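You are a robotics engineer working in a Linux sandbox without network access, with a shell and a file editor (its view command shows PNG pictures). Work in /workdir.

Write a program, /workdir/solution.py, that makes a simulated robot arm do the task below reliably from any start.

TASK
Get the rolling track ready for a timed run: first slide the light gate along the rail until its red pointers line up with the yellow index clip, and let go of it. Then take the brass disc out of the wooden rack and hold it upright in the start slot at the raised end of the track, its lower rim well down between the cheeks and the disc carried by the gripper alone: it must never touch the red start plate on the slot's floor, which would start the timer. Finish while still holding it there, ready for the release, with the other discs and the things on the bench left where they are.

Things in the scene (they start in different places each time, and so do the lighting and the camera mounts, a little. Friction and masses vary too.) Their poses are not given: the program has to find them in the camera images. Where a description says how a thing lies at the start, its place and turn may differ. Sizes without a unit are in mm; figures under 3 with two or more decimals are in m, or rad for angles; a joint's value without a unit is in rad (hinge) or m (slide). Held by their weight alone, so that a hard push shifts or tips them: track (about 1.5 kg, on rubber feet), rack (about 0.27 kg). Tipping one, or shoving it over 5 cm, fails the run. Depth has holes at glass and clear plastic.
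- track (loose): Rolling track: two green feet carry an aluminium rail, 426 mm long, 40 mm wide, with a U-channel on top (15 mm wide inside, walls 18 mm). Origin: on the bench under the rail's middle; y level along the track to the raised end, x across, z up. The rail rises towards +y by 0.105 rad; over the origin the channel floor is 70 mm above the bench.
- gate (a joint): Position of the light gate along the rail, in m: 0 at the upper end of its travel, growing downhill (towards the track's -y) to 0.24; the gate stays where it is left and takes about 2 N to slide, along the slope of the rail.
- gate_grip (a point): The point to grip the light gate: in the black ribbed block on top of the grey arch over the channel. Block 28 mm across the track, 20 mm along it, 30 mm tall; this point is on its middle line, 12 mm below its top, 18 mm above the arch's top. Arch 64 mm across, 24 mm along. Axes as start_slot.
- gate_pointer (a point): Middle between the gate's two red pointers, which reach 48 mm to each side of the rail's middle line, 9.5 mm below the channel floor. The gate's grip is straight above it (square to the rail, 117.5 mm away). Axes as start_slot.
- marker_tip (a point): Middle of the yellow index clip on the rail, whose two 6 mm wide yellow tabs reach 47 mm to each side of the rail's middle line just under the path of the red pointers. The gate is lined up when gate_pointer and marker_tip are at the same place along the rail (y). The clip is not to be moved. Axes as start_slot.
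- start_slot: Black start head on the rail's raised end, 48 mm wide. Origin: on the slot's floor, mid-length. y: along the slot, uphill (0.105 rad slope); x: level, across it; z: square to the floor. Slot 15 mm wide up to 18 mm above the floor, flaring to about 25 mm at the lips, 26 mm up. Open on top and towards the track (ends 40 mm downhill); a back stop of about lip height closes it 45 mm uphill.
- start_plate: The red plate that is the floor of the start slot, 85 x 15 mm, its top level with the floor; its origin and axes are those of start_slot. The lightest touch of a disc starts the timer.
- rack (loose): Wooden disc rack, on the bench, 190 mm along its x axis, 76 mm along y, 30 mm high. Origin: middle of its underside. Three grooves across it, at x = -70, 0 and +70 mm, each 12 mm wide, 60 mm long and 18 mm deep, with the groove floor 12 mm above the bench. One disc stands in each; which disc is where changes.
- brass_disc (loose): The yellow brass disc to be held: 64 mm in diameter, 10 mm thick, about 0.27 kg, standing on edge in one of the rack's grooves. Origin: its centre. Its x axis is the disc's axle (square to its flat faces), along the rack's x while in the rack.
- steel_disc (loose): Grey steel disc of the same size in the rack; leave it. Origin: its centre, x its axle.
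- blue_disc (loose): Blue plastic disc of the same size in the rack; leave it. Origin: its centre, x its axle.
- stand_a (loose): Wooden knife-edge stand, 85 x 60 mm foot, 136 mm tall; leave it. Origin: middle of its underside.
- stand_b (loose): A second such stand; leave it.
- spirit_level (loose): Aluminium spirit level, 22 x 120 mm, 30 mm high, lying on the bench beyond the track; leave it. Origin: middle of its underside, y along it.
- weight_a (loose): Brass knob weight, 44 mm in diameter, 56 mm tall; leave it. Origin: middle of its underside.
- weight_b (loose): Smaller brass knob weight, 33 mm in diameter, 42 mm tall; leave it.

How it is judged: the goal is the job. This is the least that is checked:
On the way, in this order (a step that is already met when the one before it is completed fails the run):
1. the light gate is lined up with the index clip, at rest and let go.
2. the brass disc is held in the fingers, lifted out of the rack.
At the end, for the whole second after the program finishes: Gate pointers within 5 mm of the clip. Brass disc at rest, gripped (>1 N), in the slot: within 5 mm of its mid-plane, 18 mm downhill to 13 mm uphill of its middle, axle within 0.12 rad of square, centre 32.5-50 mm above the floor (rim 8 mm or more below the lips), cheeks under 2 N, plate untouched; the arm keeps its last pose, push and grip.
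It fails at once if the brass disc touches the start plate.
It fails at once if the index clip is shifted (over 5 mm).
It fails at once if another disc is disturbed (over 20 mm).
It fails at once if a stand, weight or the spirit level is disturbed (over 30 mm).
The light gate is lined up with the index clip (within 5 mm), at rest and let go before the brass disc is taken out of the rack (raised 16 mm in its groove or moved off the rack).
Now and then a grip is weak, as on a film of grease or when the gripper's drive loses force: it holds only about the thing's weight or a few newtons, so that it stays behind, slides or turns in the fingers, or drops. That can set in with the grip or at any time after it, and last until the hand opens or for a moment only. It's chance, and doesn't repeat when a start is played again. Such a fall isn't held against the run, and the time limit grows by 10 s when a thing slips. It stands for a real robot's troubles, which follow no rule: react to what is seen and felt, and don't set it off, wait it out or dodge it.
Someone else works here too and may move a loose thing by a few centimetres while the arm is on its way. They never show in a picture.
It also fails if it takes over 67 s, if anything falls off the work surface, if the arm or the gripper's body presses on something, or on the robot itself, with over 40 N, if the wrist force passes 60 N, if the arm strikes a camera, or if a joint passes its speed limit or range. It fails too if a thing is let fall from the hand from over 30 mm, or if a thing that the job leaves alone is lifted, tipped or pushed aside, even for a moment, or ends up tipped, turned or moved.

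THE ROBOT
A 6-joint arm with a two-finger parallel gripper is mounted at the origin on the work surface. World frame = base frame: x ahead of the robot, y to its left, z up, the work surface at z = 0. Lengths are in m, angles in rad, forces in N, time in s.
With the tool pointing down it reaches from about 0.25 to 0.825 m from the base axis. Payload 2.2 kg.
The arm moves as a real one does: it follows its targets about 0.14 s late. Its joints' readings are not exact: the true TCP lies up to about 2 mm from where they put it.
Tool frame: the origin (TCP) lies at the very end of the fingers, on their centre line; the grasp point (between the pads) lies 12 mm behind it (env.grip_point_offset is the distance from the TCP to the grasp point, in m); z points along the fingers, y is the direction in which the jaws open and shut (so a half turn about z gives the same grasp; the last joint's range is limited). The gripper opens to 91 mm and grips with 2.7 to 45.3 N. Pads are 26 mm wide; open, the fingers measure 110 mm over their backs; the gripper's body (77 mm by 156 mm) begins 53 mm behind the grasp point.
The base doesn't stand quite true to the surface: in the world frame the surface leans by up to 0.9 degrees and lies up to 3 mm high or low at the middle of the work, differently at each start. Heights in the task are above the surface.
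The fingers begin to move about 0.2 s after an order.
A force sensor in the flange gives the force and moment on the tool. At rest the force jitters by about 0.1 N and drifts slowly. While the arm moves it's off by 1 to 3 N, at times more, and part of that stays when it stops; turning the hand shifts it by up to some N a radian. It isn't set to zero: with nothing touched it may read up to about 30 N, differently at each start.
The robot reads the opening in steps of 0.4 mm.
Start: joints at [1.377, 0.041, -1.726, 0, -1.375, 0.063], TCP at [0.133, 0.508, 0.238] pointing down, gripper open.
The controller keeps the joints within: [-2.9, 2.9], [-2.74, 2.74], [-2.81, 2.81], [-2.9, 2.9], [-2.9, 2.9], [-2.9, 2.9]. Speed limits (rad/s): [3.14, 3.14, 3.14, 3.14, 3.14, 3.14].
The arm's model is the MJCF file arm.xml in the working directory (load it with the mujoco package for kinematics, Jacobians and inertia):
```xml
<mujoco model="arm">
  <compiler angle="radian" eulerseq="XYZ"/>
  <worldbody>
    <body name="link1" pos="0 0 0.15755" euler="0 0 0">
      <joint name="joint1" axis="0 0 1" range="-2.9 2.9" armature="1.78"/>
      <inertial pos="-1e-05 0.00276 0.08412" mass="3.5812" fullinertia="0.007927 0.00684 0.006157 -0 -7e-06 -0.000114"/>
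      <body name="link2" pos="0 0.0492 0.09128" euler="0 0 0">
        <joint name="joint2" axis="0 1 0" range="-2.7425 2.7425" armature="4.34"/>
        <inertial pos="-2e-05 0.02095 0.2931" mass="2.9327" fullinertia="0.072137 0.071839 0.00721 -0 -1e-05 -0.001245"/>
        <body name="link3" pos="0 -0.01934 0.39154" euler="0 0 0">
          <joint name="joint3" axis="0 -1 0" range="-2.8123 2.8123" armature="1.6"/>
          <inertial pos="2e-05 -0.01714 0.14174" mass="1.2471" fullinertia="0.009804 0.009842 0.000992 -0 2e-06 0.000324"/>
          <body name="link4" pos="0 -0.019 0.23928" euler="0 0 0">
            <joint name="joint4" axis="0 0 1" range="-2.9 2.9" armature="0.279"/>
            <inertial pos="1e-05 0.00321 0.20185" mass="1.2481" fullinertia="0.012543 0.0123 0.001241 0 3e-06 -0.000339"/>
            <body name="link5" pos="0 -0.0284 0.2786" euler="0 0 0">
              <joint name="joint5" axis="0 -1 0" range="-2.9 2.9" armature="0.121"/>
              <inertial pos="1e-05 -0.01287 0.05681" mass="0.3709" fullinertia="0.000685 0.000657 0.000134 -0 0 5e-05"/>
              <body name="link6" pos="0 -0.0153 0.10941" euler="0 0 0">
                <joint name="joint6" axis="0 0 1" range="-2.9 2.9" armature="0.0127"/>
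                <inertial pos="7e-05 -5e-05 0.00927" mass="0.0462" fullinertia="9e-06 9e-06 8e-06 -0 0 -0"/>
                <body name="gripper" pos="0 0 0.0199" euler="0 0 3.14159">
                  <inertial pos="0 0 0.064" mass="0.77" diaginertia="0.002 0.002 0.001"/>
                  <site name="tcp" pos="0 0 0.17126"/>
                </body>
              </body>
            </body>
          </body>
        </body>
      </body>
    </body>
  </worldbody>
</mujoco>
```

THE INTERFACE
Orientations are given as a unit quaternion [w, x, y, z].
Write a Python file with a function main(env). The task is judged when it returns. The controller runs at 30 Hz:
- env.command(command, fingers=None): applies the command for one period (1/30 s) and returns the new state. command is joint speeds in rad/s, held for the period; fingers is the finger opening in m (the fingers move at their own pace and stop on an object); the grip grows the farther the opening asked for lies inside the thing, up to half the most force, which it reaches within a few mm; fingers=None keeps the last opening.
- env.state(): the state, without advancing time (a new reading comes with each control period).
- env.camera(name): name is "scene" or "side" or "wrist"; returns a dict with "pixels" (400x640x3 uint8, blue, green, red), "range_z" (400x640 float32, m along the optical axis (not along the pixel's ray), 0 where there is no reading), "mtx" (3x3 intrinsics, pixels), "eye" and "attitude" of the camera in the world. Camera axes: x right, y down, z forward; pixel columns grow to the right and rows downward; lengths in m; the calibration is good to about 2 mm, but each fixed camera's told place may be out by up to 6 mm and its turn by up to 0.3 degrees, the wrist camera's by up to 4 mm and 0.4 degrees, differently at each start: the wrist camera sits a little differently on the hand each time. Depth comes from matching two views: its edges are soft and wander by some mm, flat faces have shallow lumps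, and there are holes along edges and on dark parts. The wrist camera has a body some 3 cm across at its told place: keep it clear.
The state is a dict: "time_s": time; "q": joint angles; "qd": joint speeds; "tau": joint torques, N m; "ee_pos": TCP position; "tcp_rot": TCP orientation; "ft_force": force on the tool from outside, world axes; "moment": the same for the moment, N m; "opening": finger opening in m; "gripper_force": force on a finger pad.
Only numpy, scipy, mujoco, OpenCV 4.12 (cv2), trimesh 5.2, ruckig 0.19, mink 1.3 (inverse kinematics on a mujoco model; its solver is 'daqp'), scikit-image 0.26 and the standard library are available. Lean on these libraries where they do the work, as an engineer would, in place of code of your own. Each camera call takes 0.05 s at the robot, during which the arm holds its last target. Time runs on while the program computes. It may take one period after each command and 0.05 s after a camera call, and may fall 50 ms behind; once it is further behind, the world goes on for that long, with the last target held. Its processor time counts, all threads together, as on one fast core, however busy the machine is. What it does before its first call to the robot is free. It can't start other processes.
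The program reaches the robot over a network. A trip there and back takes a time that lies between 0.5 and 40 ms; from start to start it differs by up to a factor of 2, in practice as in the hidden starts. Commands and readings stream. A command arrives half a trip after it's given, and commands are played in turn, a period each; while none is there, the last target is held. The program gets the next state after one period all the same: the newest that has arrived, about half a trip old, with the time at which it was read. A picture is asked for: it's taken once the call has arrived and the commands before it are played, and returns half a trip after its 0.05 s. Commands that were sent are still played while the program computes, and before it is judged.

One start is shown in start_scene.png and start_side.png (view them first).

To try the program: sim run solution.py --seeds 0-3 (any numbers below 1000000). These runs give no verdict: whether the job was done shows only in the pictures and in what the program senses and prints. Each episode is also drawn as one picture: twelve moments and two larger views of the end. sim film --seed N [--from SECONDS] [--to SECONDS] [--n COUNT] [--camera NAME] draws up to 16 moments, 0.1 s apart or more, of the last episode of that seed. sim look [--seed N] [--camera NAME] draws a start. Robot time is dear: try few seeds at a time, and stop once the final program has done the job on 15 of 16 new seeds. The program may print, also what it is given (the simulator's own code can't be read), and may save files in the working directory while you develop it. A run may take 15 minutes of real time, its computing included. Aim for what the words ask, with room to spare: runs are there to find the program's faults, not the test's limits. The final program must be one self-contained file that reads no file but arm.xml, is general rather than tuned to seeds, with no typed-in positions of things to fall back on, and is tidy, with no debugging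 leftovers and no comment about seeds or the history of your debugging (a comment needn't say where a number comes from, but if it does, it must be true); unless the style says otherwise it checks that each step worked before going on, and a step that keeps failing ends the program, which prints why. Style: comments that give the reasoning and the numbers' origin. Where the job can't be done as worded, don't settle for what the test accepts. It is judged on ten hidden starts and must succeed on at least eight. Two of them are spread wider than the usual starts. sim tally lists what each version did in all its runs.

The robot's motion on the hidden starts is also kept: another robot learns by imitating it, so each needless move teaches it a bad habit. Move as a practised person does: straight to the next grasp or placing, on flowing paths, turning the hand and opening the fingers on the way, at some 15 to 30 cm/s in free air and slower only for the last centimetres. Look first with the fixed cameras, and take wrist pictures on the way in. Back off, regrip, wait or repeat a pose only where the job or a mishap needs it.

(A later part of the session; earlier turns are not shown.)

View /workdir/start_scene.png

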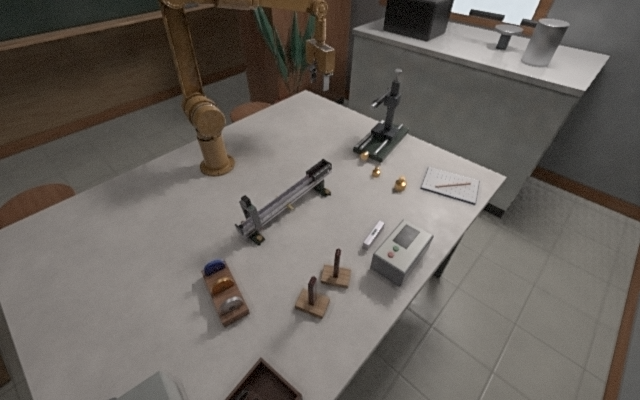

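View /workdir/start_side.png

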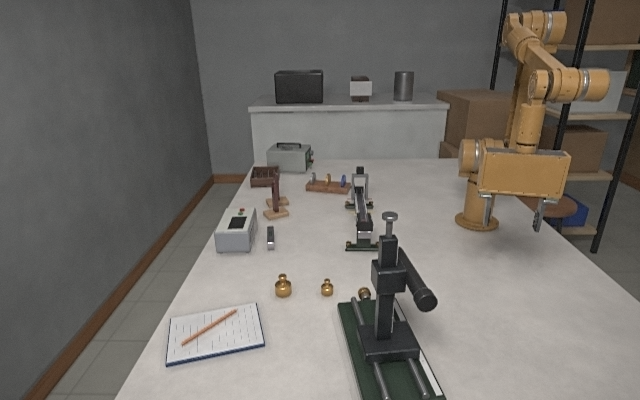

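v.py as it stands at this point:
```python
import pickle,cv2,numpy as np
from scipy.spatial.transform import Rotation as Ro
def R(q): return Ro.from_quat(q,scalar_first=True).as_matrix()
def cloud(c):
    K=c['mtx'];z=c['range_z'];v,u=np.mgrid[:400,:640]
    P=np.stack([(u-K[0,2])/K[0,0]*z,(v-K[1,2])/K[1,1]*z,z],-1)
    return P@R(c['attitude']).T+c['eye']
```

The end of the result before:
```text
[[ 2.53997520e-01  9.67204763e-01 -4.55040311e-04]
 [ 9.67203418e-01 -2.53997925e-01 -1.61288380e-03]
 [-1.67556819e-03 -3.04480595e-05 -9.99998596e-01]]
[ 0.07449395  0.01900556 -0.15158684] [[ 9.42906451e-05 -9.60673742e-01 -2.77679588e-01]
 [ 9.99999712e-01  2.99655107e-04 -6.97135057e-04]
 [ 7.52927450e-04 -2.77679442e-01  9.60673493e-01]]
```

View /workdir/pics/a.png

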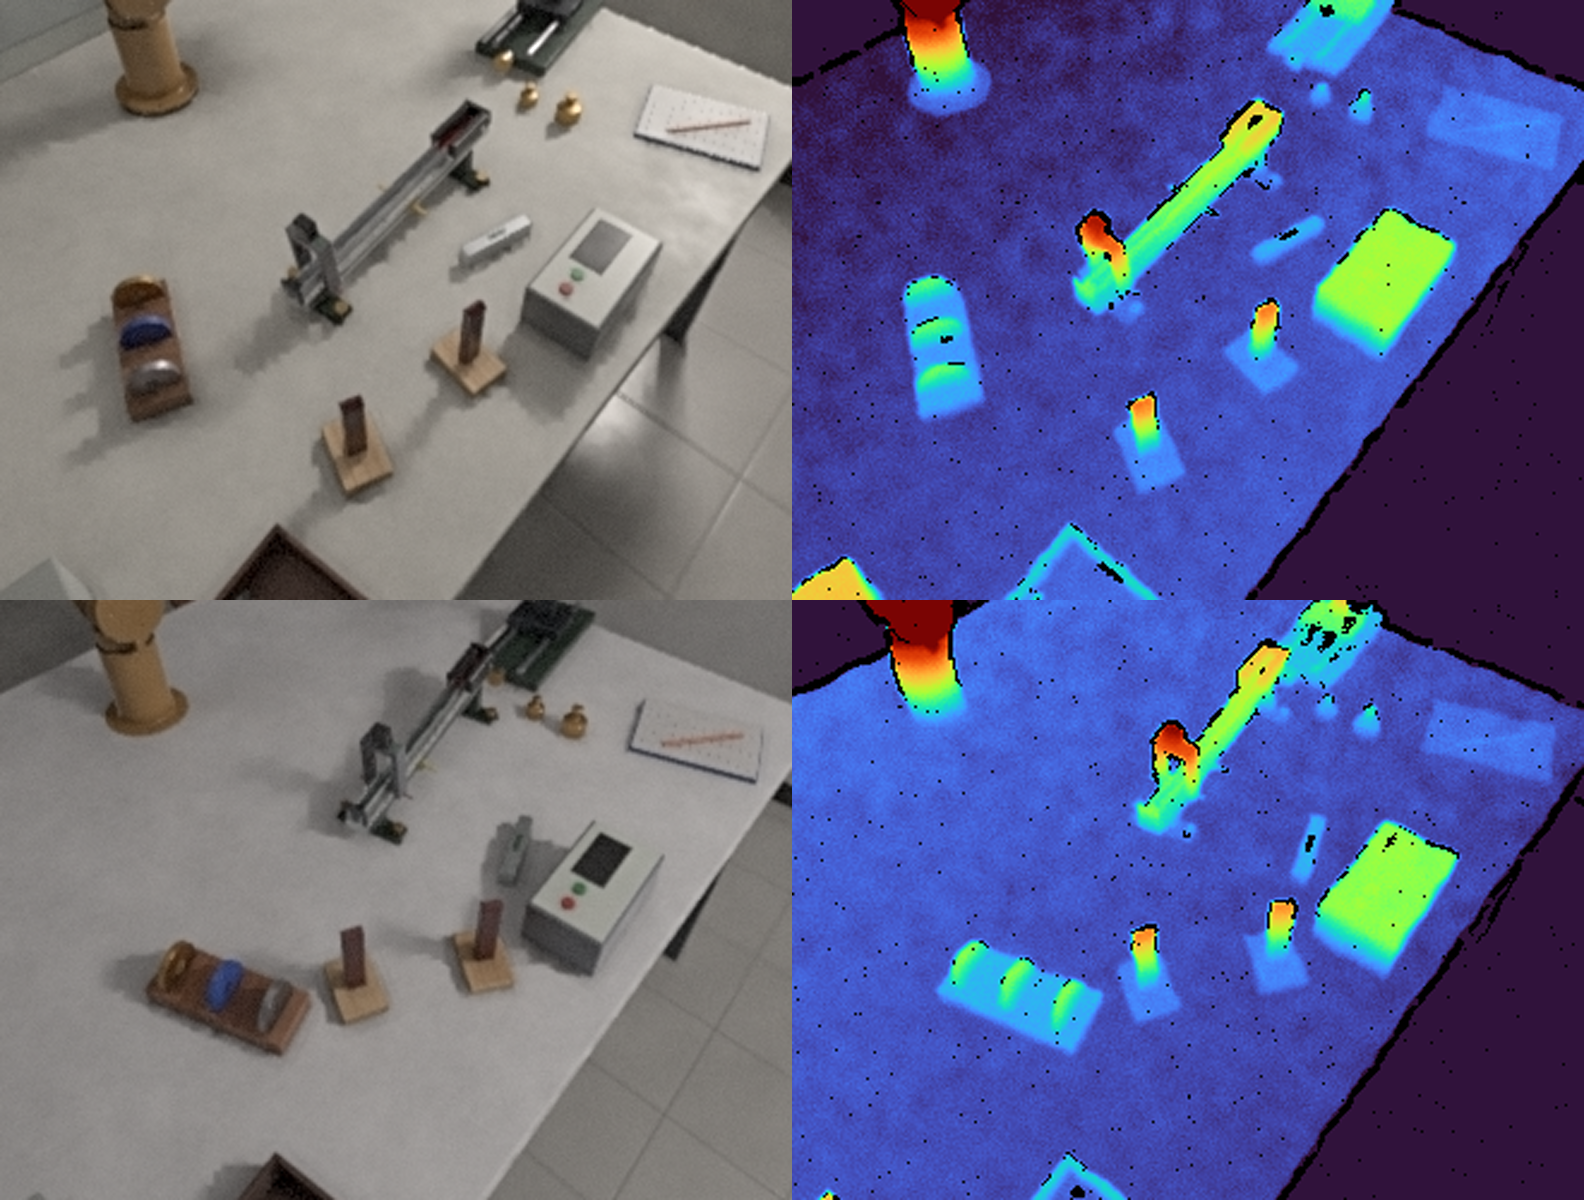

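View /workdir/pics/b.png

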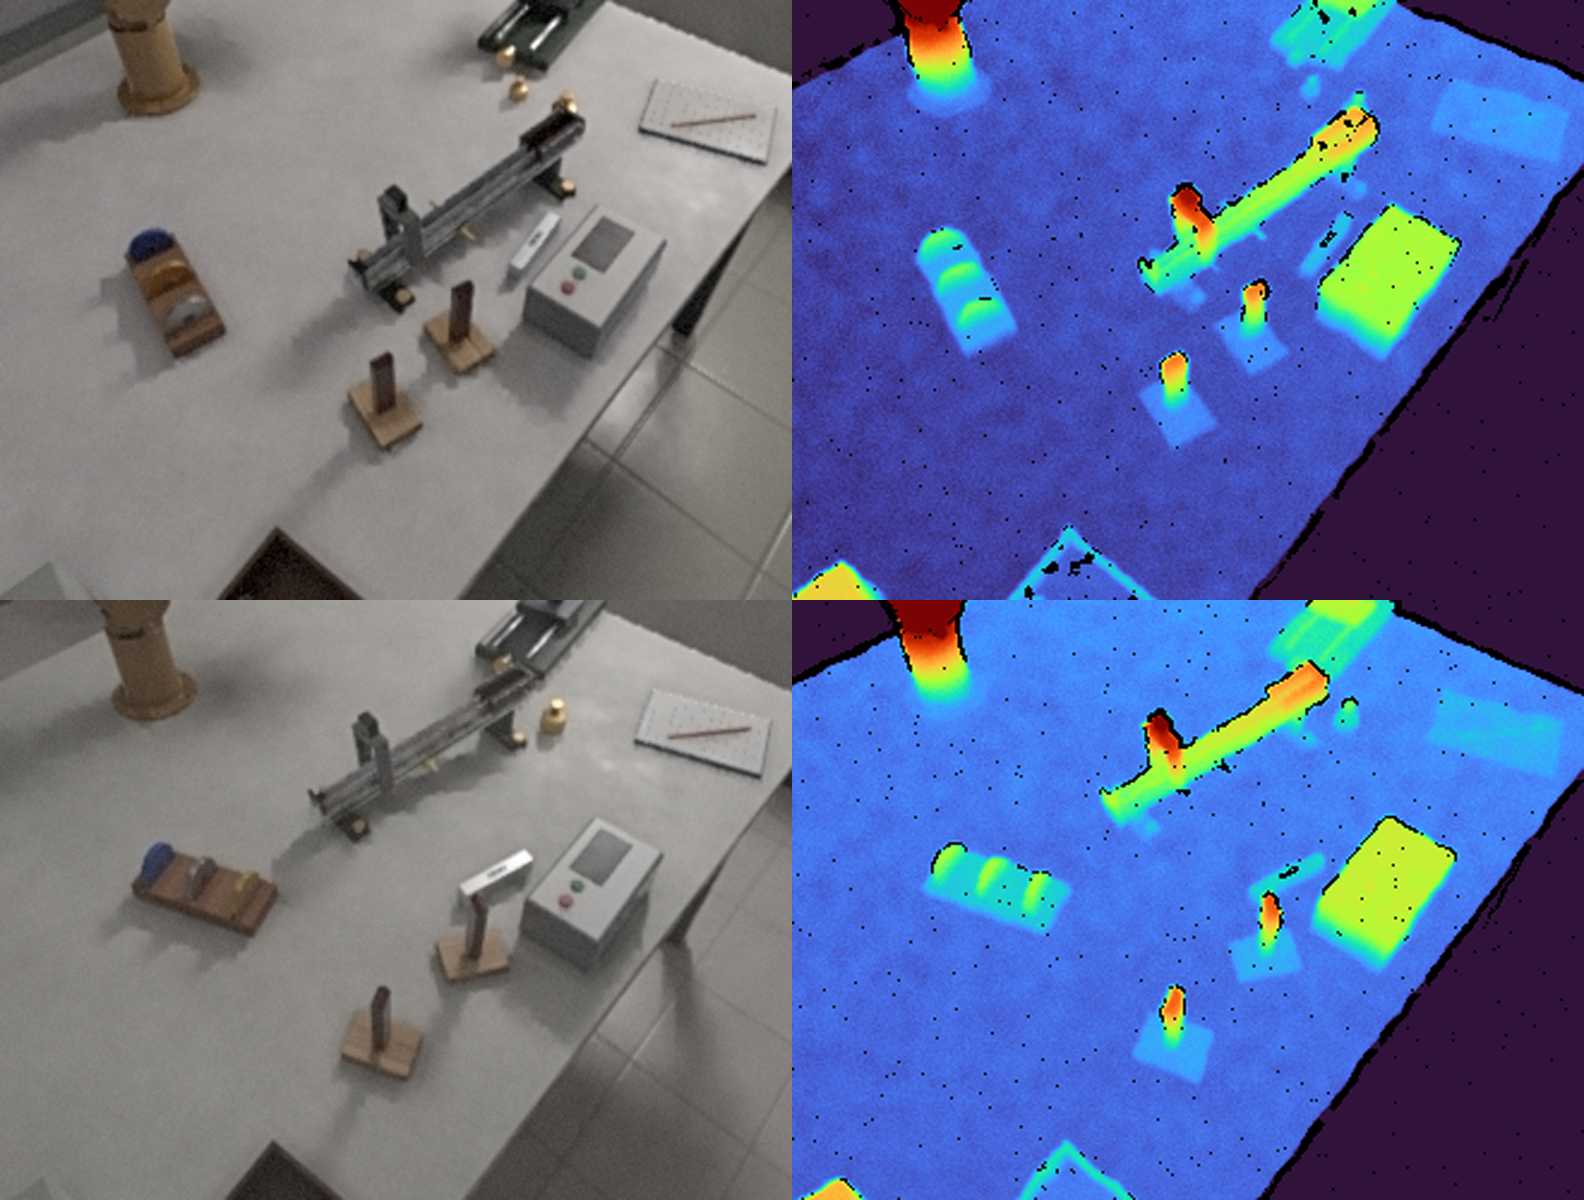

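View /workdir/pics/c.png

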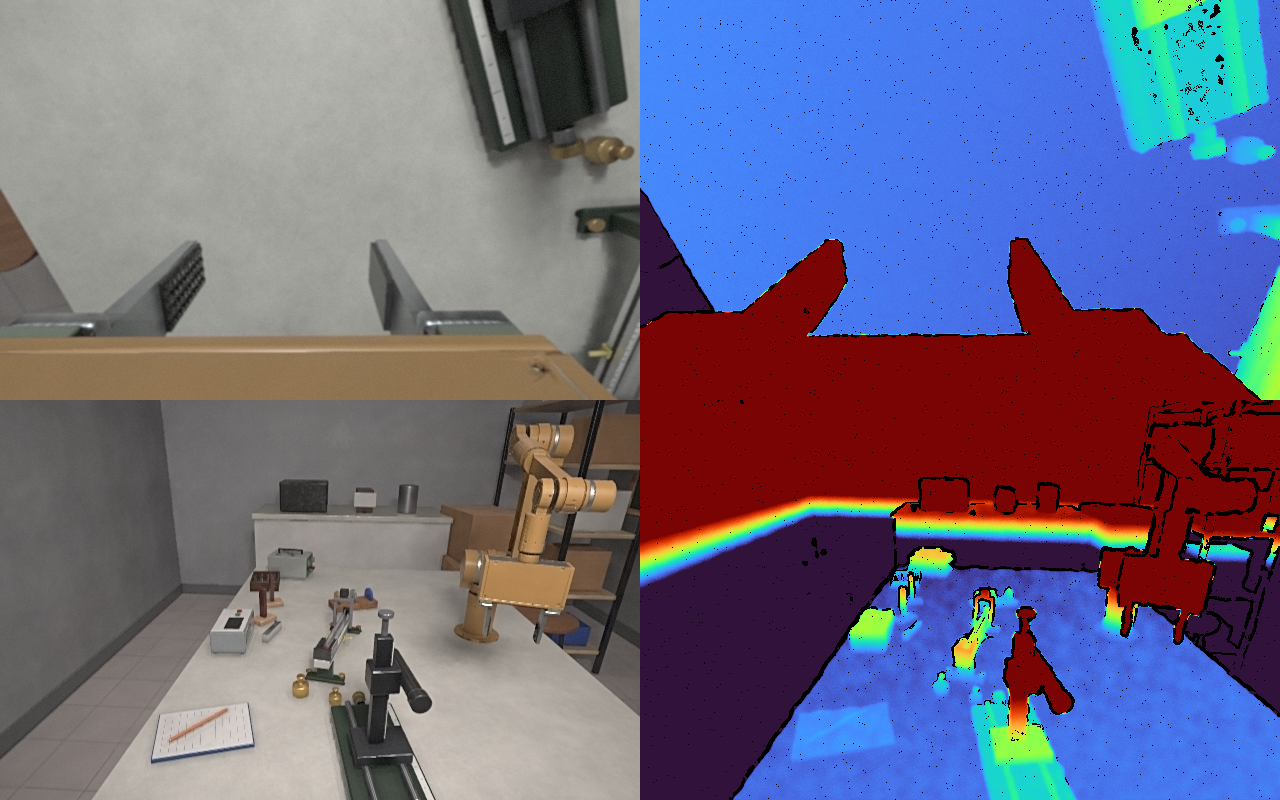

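```bash
cd /workdir; cat > top.py <<'E'
from v import *
rows=[]
for k in range(4):
    d=pickle.load(open(f'd/cap{k}.pkl','rb'))
    ims=[]
    for n in('scene','side'):
        c=d[n];P=cloud(c);ok=c['range_z']>0
        m=ok&(abs(P[...,2])<.025)&(np.hypot(P[...,0]-.5,P[...,1])<.5)
        Q=P[m];A=np.c_[Q[:,:2]-[.5,0],np.ones(len(Q))];w=np.ones(len(Q),bool)
        for t in(.01,.006,.004,.004):
            p=np.linalg.lstsq(A[w],Q[w,2],rcond=None)[0];w=abs(A@p-Q[:,2])<t
        print(k,n,p,np.std((A@p-Q[:,2])[w]))
        Q=P[ok];h=Q[:,2]-(Q[:,:2]-[.5,0])@p[:2]-p[2]
        i=((Q[:,0]-0)/.004).astype(int);j=((Q[:,1]+.7)/.004).astype(int);m=(i>=0)&(i<250)&(j>=0)&(j<375)
        H=np.full((250,375),-1.);np.maximum.at(H,(i[m],j[m]),h[m])
        im=cv2.applyColorMap(np.clip((H+.02)/.25*255,0,255).astype('u1'),cv2.COLORMAP_TURBO);im[H<-.5]=0
        print(H[75:150,275:].max())
        ims.append(cv2.resize(im,None,fx=2,fy=2,interpolation=0))
    rows.append(np.hstack(ims))
cv2.imwrite('pics/a.png',np.vstack(rows[:3]))
E
python top.py
```

View /workdir/pics/a.png

```text
0 scene [ 0.01659603  0.00188948 -0.00706422] 0.0017924964207766587
0.341902708259002
0 side [ 0.01497254 -0.00256418  0.00570695] 0.001858872235440627
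0.34328934721794996
1 scene [-0.0122481   0.0004185  -0.00146197] 0.0017507899343880036
0.3370529995702511
1 side [-0.0154753  -0.00392747  0.0039594 ] 0.0018711418774385925
0.3434106208045795
2 scene [ 0.00138873  0.01416524 -0.00137116] 0.0017591307943629155
0.33993975407178567
2 side [ 0.00537201  0.01091206 -0.00269903] 0.0018575831805050548
0.3435537234267373
3 scene [-0.0048766   0.01179583  0.00953057] 0.0017825167374008073
0.340172346031185
3 side [-0.00590198  0.00992284  0.0006895 ] 0.0018777755052764179
0.34354134962342636
```

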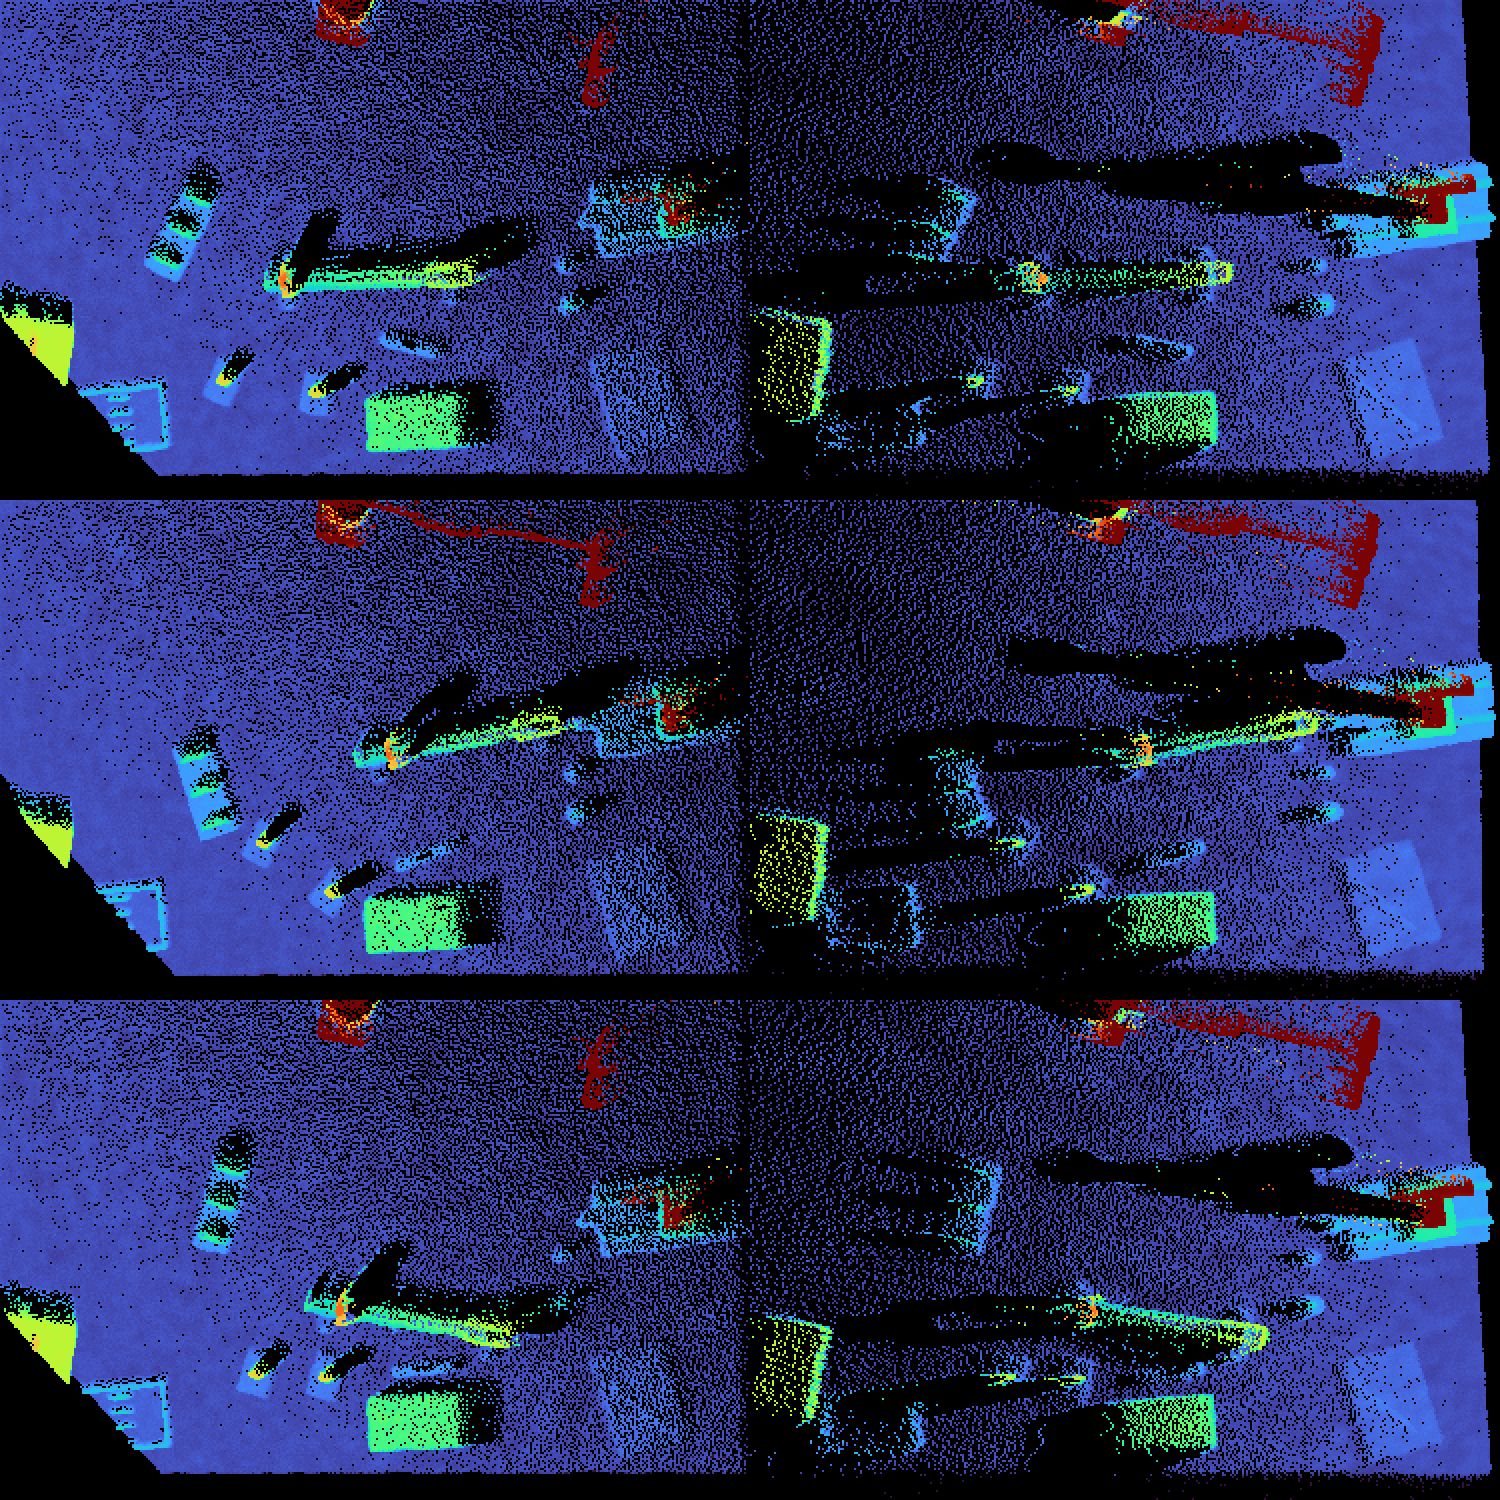

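```bash
cd /workdir; cat > cap2.py <<'E'
import pickle,cv2,numpy as np,mujoco
from scipy.spatial.transform import Rotation as Ro
def R(q): return Ro.from_quat(q,scalar_first=True).as_matrix()
def cloud(c):
    K=c['mtx'];z=c['range_z'];v,u=np.mgrid[:400,:640]
    P=np.stack([(u-K[0,2])/K[0,0]*z,(v-K[1,2])/K[1,1]*z,z],-1)
    return P@R(c['attitude']).T+c['eye']
m=mujoco.MjModel.from_xml_path('arm.xml');D=mujoco.MjData(m)
def fk(q):
    D.qpos[:]=q;mujoco.mj_kinematics(m,D);mujoco.mj_comPos(m,D)
    return D.site_xpos[0].copy(),D.site_xmat[0].reshape(3,3).copy()
def ik(q,p,Rr):
    J=np.zeros((6,6))
    for _ in range(4):
        a,b=fk(q);mujoco.mj_jacSite(m,D,J[:3],J[3:],0)
        q=q+np.linalg.solve(J,np.r_[p-a,Ro.from_matrix(Rr@b.T).as_rotvec()])
    return q
def down(y): return np.array([[np.cos(y),np.sin(y),0],[np.sin(y),-np.cos(y),0],[0,0,-1]])
def comps(Q,h,lo,hi):
    k=(h>lo)&(h<hi)&(Q[:,0]>.15)&(Q[:,0]<.9)&(abs(Q[:,1])<.7);Q=Q[k];h=h[k]
    i=(Q[:,0]/.005).astype(int);j=((Q[:,1]+.7)/.005).astype(int)
    G=np.zeros((200,281),'u1');G[i,j]=1
    n,L=cv2.connectedComponents(cv2.dilate(G,np.ones((2,2))))
    l=L[i,j]
    for a in range(1,n):
        if (l==a).sum()>100: yield Q[l==a],h[l==a]
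def main(env):
    s=env.state();q=s['q'].copy();out={n:env.camera(n) for n in('scene','side','wrist')};out['s0']=s
    c=out['scene'];P=cloud(c);Q=P[c['range_z']>0]
    k=(abs(Q[:,2])<.025)&(np.hypot(Q[:,0]-.5,Q[:,1])<.5);A=np.c_[Q[:,:2],np.ones(len(Q))]
    for t in(.01,.006,.004):
        p=np.linalg.lstsq(A[k],Q[k,2],rcond=None)[0];k&=abs(A@p-Q[:,2])<t
    h=Q[:,2]-A@p
    def best(lo,hi,L,W):
        b=[]
        for X,hh in comps(Q,h,lo,hi):
            (cx,cy),(w,l),a=cv2.minAreaRect(X[:,:2].astype('f4'));a=np.radians(a)
            if w<l: w,l,a=l,w,a+np.pi/2
            e=np.linalg.svd(X[:,:2]-X[:,:2].mean(0),full_matrices=False)[2][0]
            b.append((abs(w-L)+abs(l-W),np.array([cx,cy]),a,X,hh,e))
        return min(b,key=lambda x:x[0])
    _,tc,_,X,hh,e=best(.05,.22,.43,.07)
    e=e*np.sign(e[1]);g=X[hh>hh.max()-.015].mean(0);g[2]=hh.max()
    tc=X[:,:2].mean(0);t=(X[:,:2]-tc)@e;tc=tc+e*(t.max()+t.min())/2
    _,rc,ra,_,_,_=best(.02,.1,.19,.08);ra=(ra+np.pi/2)%np.pi-np.pi/2
    ty=np.arctan2(e[1],e[0]);print(tc,ty,g,rc,ra)
    log=[];out['w']=[]
    def go(p,y,T,shots=()):
        nonlocal q
        p0,R0=fk(q);y0=np.arctan2(R0[1,0],R0[0,0]);n=int(T*30)
        for i in range(1,n+1):
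            u=i/n;u=u**3*(10-15*u+6*u*u)
            qn=ik(q,p0+(np.array(p)-p0)*u,down(y0+(y-y0)*u));s=env.command((qn-q)*30);q=qn;log.append((q,s))
            if i in shots: out['w'].append((env.camera('wrist'),env.state(),q,len(log)))
        for i in range(12): log.append((q,env.command(np.zeros(6))))
        out['w'].append((env.camera('wrist'),env.state(),q,len(log)))
    go([g[0],g[1],.26],ty-np.pi/2,2.8,(55,))
    go([g[0],g[1],.21],ty-np.pi/2,.6)
    go([*rc,.24],ra+np.pi/2,1.8)
    go([*rc,.12],ra+np.pi/2,.9)
    go([*rc,.25],ra+np.pi/2,.9)
    sl=tc+e*.165
    go([*sl,.25],ty,2.4)
    go([*sl,.17],ty,.8)
    out['log']=log;out['est']=(tc,ty,g,rc,ra)
    pickle.dump(out,open(f'/workdir/d/w{int(tc[0]*1e4)}.pkl','wb'))
E
sim run cap2.py --seeds 0-2; ls d pics
```

```text
seed 0: ran (14.92 s, 0.05 s of it while the program computed)
  peaks (forces smoothed over 0.04 s; joint_speed as a share of its limit): {'wrist_N': 1.27, 'joint_speed': 0.89}
  printed:
    [0.50895827 0.19137553] 1.3690995862866584 [0.48525278 0.06780629 0.17854053] [ 0.42944759 -0.21257836] 0.32786402548658167
seed 1: ran (14.92 s, 0.06 s of it while the program computed)
  peaks (forces smoothed over 0.04 s; joint_speed as a share of its limit): {'wrist_N': 5.7, 'joint_speed': 1.0}
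  printed:
    [0.47949424 0.23881738] 1.75252634587712 [0.50746186 0.07999243 0.17971679] [ 0.63236338 -0.59472179] 0.7095668484653412
seed 2: ran (14.92 s, 0.05 s of it while the program computed)
  peaks (forces smoothed over 0.04 s; joint_speed as a share of its limit): {'wrist_N': 11.65, 'joint_speed': 0.92}
  printed:
    [0.64563811 0.1268323 ] 1.4063640151613797 [ 0.61899996 -0.02094226  0.17557918] [ 0.66561705 -0.5666132 ] 0.36474161604923583
seed 0 drawn, picture: /workdir/pics/film_7_0.png
seed 1 drawn, picture: /workdir/pics/film_7_1.png
seed 2 drawn, picture: /workdir/pics/film_7_2.png
3 run
d:
cap0.pkl
cap1.pkl
cap2.pkl
cap3.pkl
w4794.pkl
w5089.pkl
w6456.pkl

pics:
a.png
b.png
c.png
film_7_0.png
film_7_1.png
film_7_2.png
```

View /workdir/pics/film_7_0.png

```bash
cd /workdir; python -c "
from v import *
d=pickle.load(open('d/w5089.pkl','rb'))
ims=[]
for i in (0,1,2,3,4,6,7):
    c=d['w'][i][0];P=cloud(c)
    h=cv2.applyColorMap(np.clip((P[...,2]+.02)/.24*255,0,255).astype('u1'),cv2.COLORMAP_TURBO);h[c['range_z']==0]=0
    ims.append(np.hstack([c['pixels'],h]))
cv2.imwrite('pics/a.png',np.vstack(ims[:3]));cv2.imwrite('pics/b.png',np.vstack(ims[3:]))
np.set_printoptions(precision=4,suppress=True,linewidth=150)
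for f in ('5089','4794'):
  d=pickle.load(open(f'd/w{f}.pkl','rb'))
  for c,s,q,n in d['w']:
    Rt=R(s['tcp_rot']);print(s['time_s'],s['q']-q,Rt.T@(c['eye']-s['ee_pos']),s['ft_force'],q)
  for q,s in d['log'][48:64]: print(s['time_s'],q[[0,5]],s['q'][[0,5]],s['qd'][0],s['ft_force'])
"
```

View /workdir/pics/a.png

View /workdir/pics/b.png

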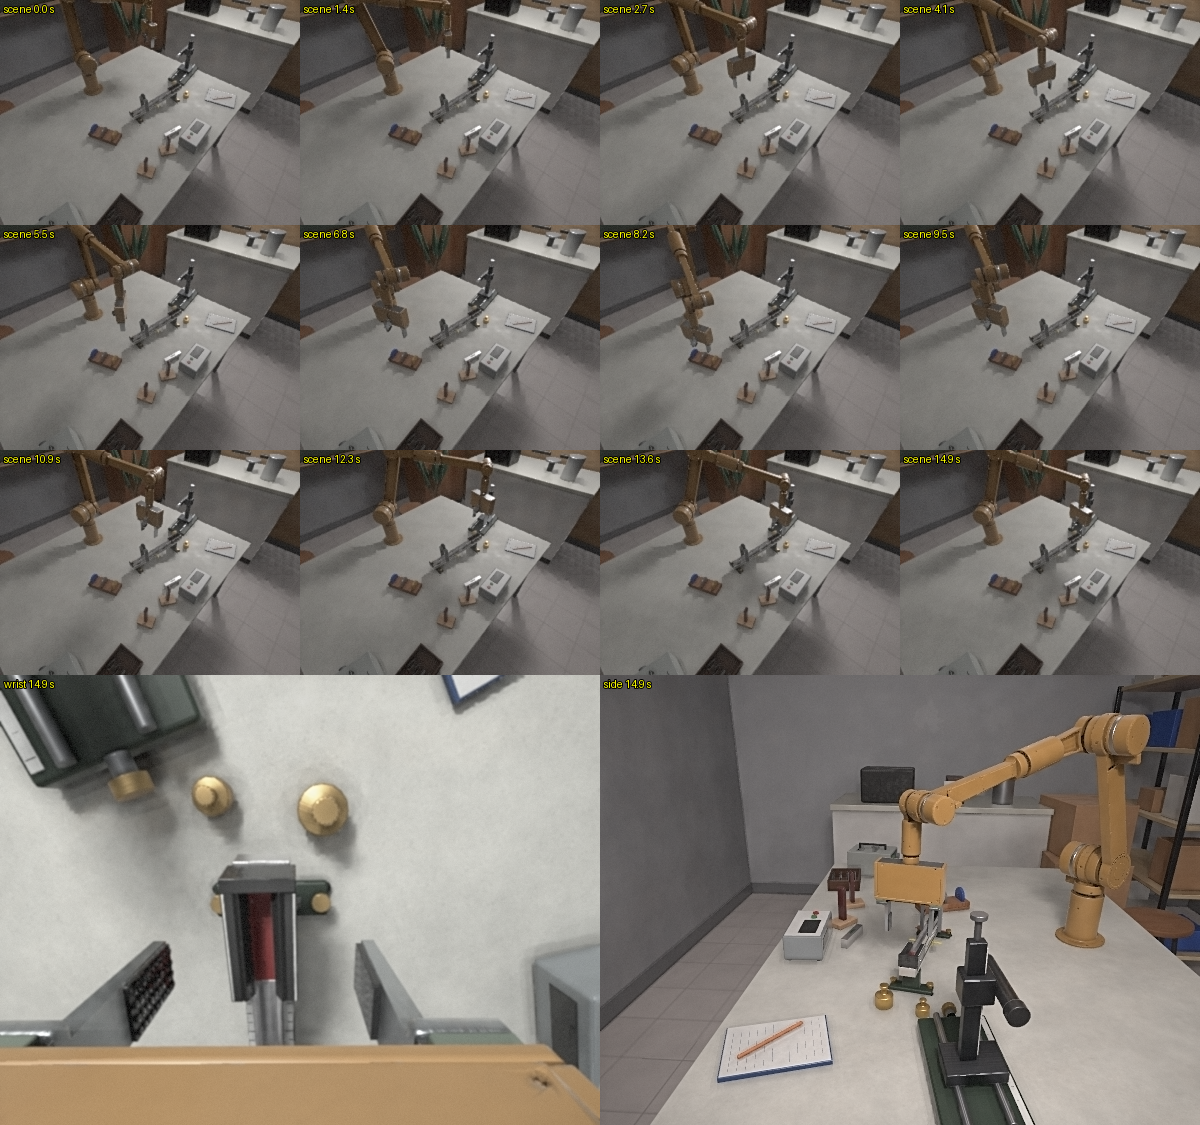

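```text
2.0417 [ 0.0615 -0.0265 -0.0281  0.0001  0.0054 -0.0108] [ 0.068   0.0007 -0.1509] [  9.5264   2.2656 -11.0247] [ 0.468  -0.1921 -1.9135 -0.     -1.4202  0.3244]
3.4583 [ 0.0004 -0.0008  0.0008  0.0001  0.0002  0.    ] [ 0.0745  0.019  -0.1516] [  8.2008   0.4197 -10.54  ] [ 0.2059 -0.0586 -1.7828 -0.     -1.4174  0.4076]
4.5167 [-0.     -0.0004  0.0013  0.0001 -0.0001  0.    ] [ 0.0745  0.019  -0.1517] [  8.0659   0.0531 -10.7853] [ 0.2059 -0.032  -1.8558 -0.     -1.3179  0.4076]
6.7667 [ 0.0001 -0.0009 -0.0003  0.0001  0.001   0.0002] [ 0.0745  0.019  -0.1514] [ -0.2859   6.358  -10.7826] [-0.3911 -0.0776 -1.84    0.     -1.3792 -2.2897]
8.1167 [ 0.0001 -0.0009  0.0016 -0.0009 -0.0003  0.0001] [ 0.0745  0.0191 -0.1517] [  0.4634   6.4913 -10.1965] [-0.3911  0.0232 -1.9857  0.     -1.1327 -2.2897]
9.4667 [ 0.0001 -0.0001 -0.     -0.0009  0.0003  0.0001] [ 0.0745  0.019  -0.1514] [  0.1254   5.6692 -10.609 ] [-0.3911 -0.0824 -1.8248 -0.     -1.3991 -2.2897]
12.325 [-0.0003 -0.001   0.0007  0.0001 -0.0001  0.    ] [ 0.0744  0.019  -0.1516] [  3.0736   6.5822 -10.8144] [ 0.6281  0.3451 -1.3549 -0.     -1.4416 -0.741 ]
13.575 [ 0.     -0.0006  0.0013  0.0001 -0.0001  0.    ] [ 0.0745  0.019  -0.1517] [  2.2595   5.9308 -10.5347] [ 0.6281  0.3867 -1.4596 -0.     -1.2953 -0.741 ]
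1.7917 [0.6223 0.2987] [0.7379 0.283 ] -0.8826049685610678 [  5.8994   4.5725 -11.2435]
1.825 [0.5946 0.3027] [0.7086 0.287 ] -0.8751034781204633 [  7.58     3.9678 -10.0079]
1.8583 [0.5676 0.3068] [0.6796 0.291 ] -0.8660686666943282 [  8.6632   2.1083 -10.717 ]
1.8917 [0.5414 0.311 ] [0.6509 0.295 ] -0.852708866787453 [  9.0488   3.3909 -10.1235]
1.925 [0.516  0.3153] [0.6228 0.299 ] -0.8361287004478002 [  9.2112   3.4457 -10.8581]
1.9583 [0.4915 0.3198] [0.5952 0.3031] -0.8168360786385104 [  8.5819   1.5045 -10.931 ]
1.9917 [0.468  0.3244] [0.5683 0.3073] -0.7951335211104031 [  7.8399   3.1538 -10.6523]
2.075 [0.4455 0.3291] [0.5074 0.3171] -0.5848329989077792 [  8.4331   0.8447 -10.5576]
2.1083 [0.4241 0.3339] [0.49   0.3201] -0.48185839250717516 [  7.9642   2.6106 -10.6286]
2.1417 [0.4037 0.3388] [0.4741 0.3233] -0.4827898498983633 [  6.8231   3.6426 -10.6555]
2.175 [0.3844 0.3437] [0.4575 0.3269] -0.5163282397419946 [  6.1049   2.5721 -10.6345]
2.2083 [0.3663 0.3486] [0.4398 0.3309] -0.5459577028001934 [  4.7773   2.4056 -10.3688]
2.2417 [0.3492 0.3535] [0.4214 0.3353] -0.5573025918015567 [  8.0871   1.2347 -10.0285]
2.275 [0.3332 0.3584] [0.4028 0.3398] -0.5548427188212778 [ 7.9681  2.5521 -9.7888]
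2.3083 [0.3183 0.3631] [0.3845 0.3444] -0.5409438181201635 [ 8.2509  2.4447 -9.0487]
2.3417 [0.3045 0.3677] [0.3668 0.3491] -0.5190923100107718 [  8.6966   2.2269 -11.1201]
2.0417 [ 0.0589 -0.0293 -0.0304  0.0001  0.006   0.0083] [ 0.0713  0.0001 -0.1508] [-2.8379 -6.6321 -2.2415] [ 0.4695 -0.1403 -1.8682  0.     -1.4136  0.0298]
3.4583 [ 0.0003 -0.0008  0.0008  0.0001  0.0001 -0.    ] [ 0.0745  0.019  -0.1516] [-3.544  -6.1207 -2.2263] [ 0.2203  0.0025 -1.723  -0.     -1.4161  0.0386]
4.5083 [-0.     -0.0003  0.0014  0.0001 -0.0001 -0.    ] [ 0.0745  0.019  -0.1517] [-3.3964 -6.4231 -3.062 ] [ 0.2203  0.0288 -1.795   0.     -1.3178  0.0386]
6.7583 [  -0.0008  -75.504  -132.0698   -0.0005   56.651     0.0976] [ 0.0745  0.019  -0.1514] [ 2.8333 -2.8547 -2.1276] [ -0.7169  76.6563 131.9677  -0.     -58.453   -2.9973]
8.1167 [  -0.0008  -75.5043 -132.0663   -0.0005   56.6488    0.0974] [ 0.0745  0.019  -0.1516] [ 2.4664 -3.2945 -1.584 ] [ -0.7169  77.0452 132.4227  -0.     -58.5192  -2.9973]
9.4667 [   0.0005  -87.7771 -188.2952   -0.0005  100.5569    0.0976] [ 0.0744  0.019  -0.1513] [ 2.6013 -2.9876 -2.8078] [  -0.7169   89.1826  188.4642    0.     -102.4232   -2.9973]
12.3167 [  -0.0008  -87.7753 -188.2941   -0.0005  100.5551    0.0986] [ 0.0744  0.0191 -0.1517] [ 1.9888 -5.7418 -2.3011] [   0.7829   88.1963  187.0026   -0.     -101.948    -0.9696]
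13.5667 [   0.      -87.7748 -188.2934   -0.0005  100.5549    0.0986] [ 0.0745  0.019  -0.1517] [ 2.0162 -4.8773 -1.8744] [   0.7829   88.2426  186.8993    0.     -101.7983   -0.9696]
1.7917 [0.6178 0.0436] [0.7302 0.0611] -0.8621619138153891 [-3.3997 -4.7351 -1.8486]
1.825 [0.591  0.0405] [0.7016 0.0574] -0.8513484686705488 [-1.0504 -5.571  -0.5733]
1.8583 [0.565  0.0378] [0.6734 0.0538] -0.840657354759607 [-2.343 -5.891  0.594]
1.8917 [0.5398 0.0353] [0.6456 0.0504] -0.8249780969480178 [-2.3534 -7.1213 -1.4301]
1.925 [0.5154 0.0331] [0.6183 0.0472] -0.8088860114083809 [-0.4469 -6.3585 -1.9879]
1.9583 [0.492  0.0313] [0.5917 0.0443] -0.7883819166084051 [-1.9401 -6.3849 -3.0144]
1.9917 [0.4695 0.0298] [0.5657 0.0416] -0.7664507704935626 [-2.3871 -6.2909 -2.5011]
2.075 [0.448  0.0286] [0.507  0.0364] -0.5610085230744362 [ 0.0149 -7.6338 -2.9112]
2.1083 [0.4275 0.0278] [0.4904 0.0351] -0.46131017116054196 [-2.2137 -6.2586 -2.6862]
2.1417 [0.4081 0.0272] [0.4751 0.0339] -0.4626678917230427 [-2.8607 -4.1752 -3.4259]
2.175 [0.3897 0.0269] [0.4593 0.0329] -0.4933344026063778 [-1.1797 -4.5282 -3.4428]
2.2083 [0.3724 0.0269] [0.4424 0.032 ] -0.5188865979156665 [-1.2017 -4.6158 -3.2719]
2.2417 [0.3562 0.027 ] [0.4248 0.0313] -0.5303643384873744 [-0.7464 -5.112  -3.2241]
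2.275 [0.341  0.0274] [0.4071 0.0309] -0.5278012763401785 [-1.2974 -6.0125 -1.5021]
2.3083 [0.3269 0.0279] [0.3897 0.0306] -0.51450732499213 [-1.5404 -6.407  -1.8877]
2.3417 [0.3138 0.0286] [0.3729 0.0306] -0.4927305311400679 [-2.3902 -5.2602 -2.4236]
```

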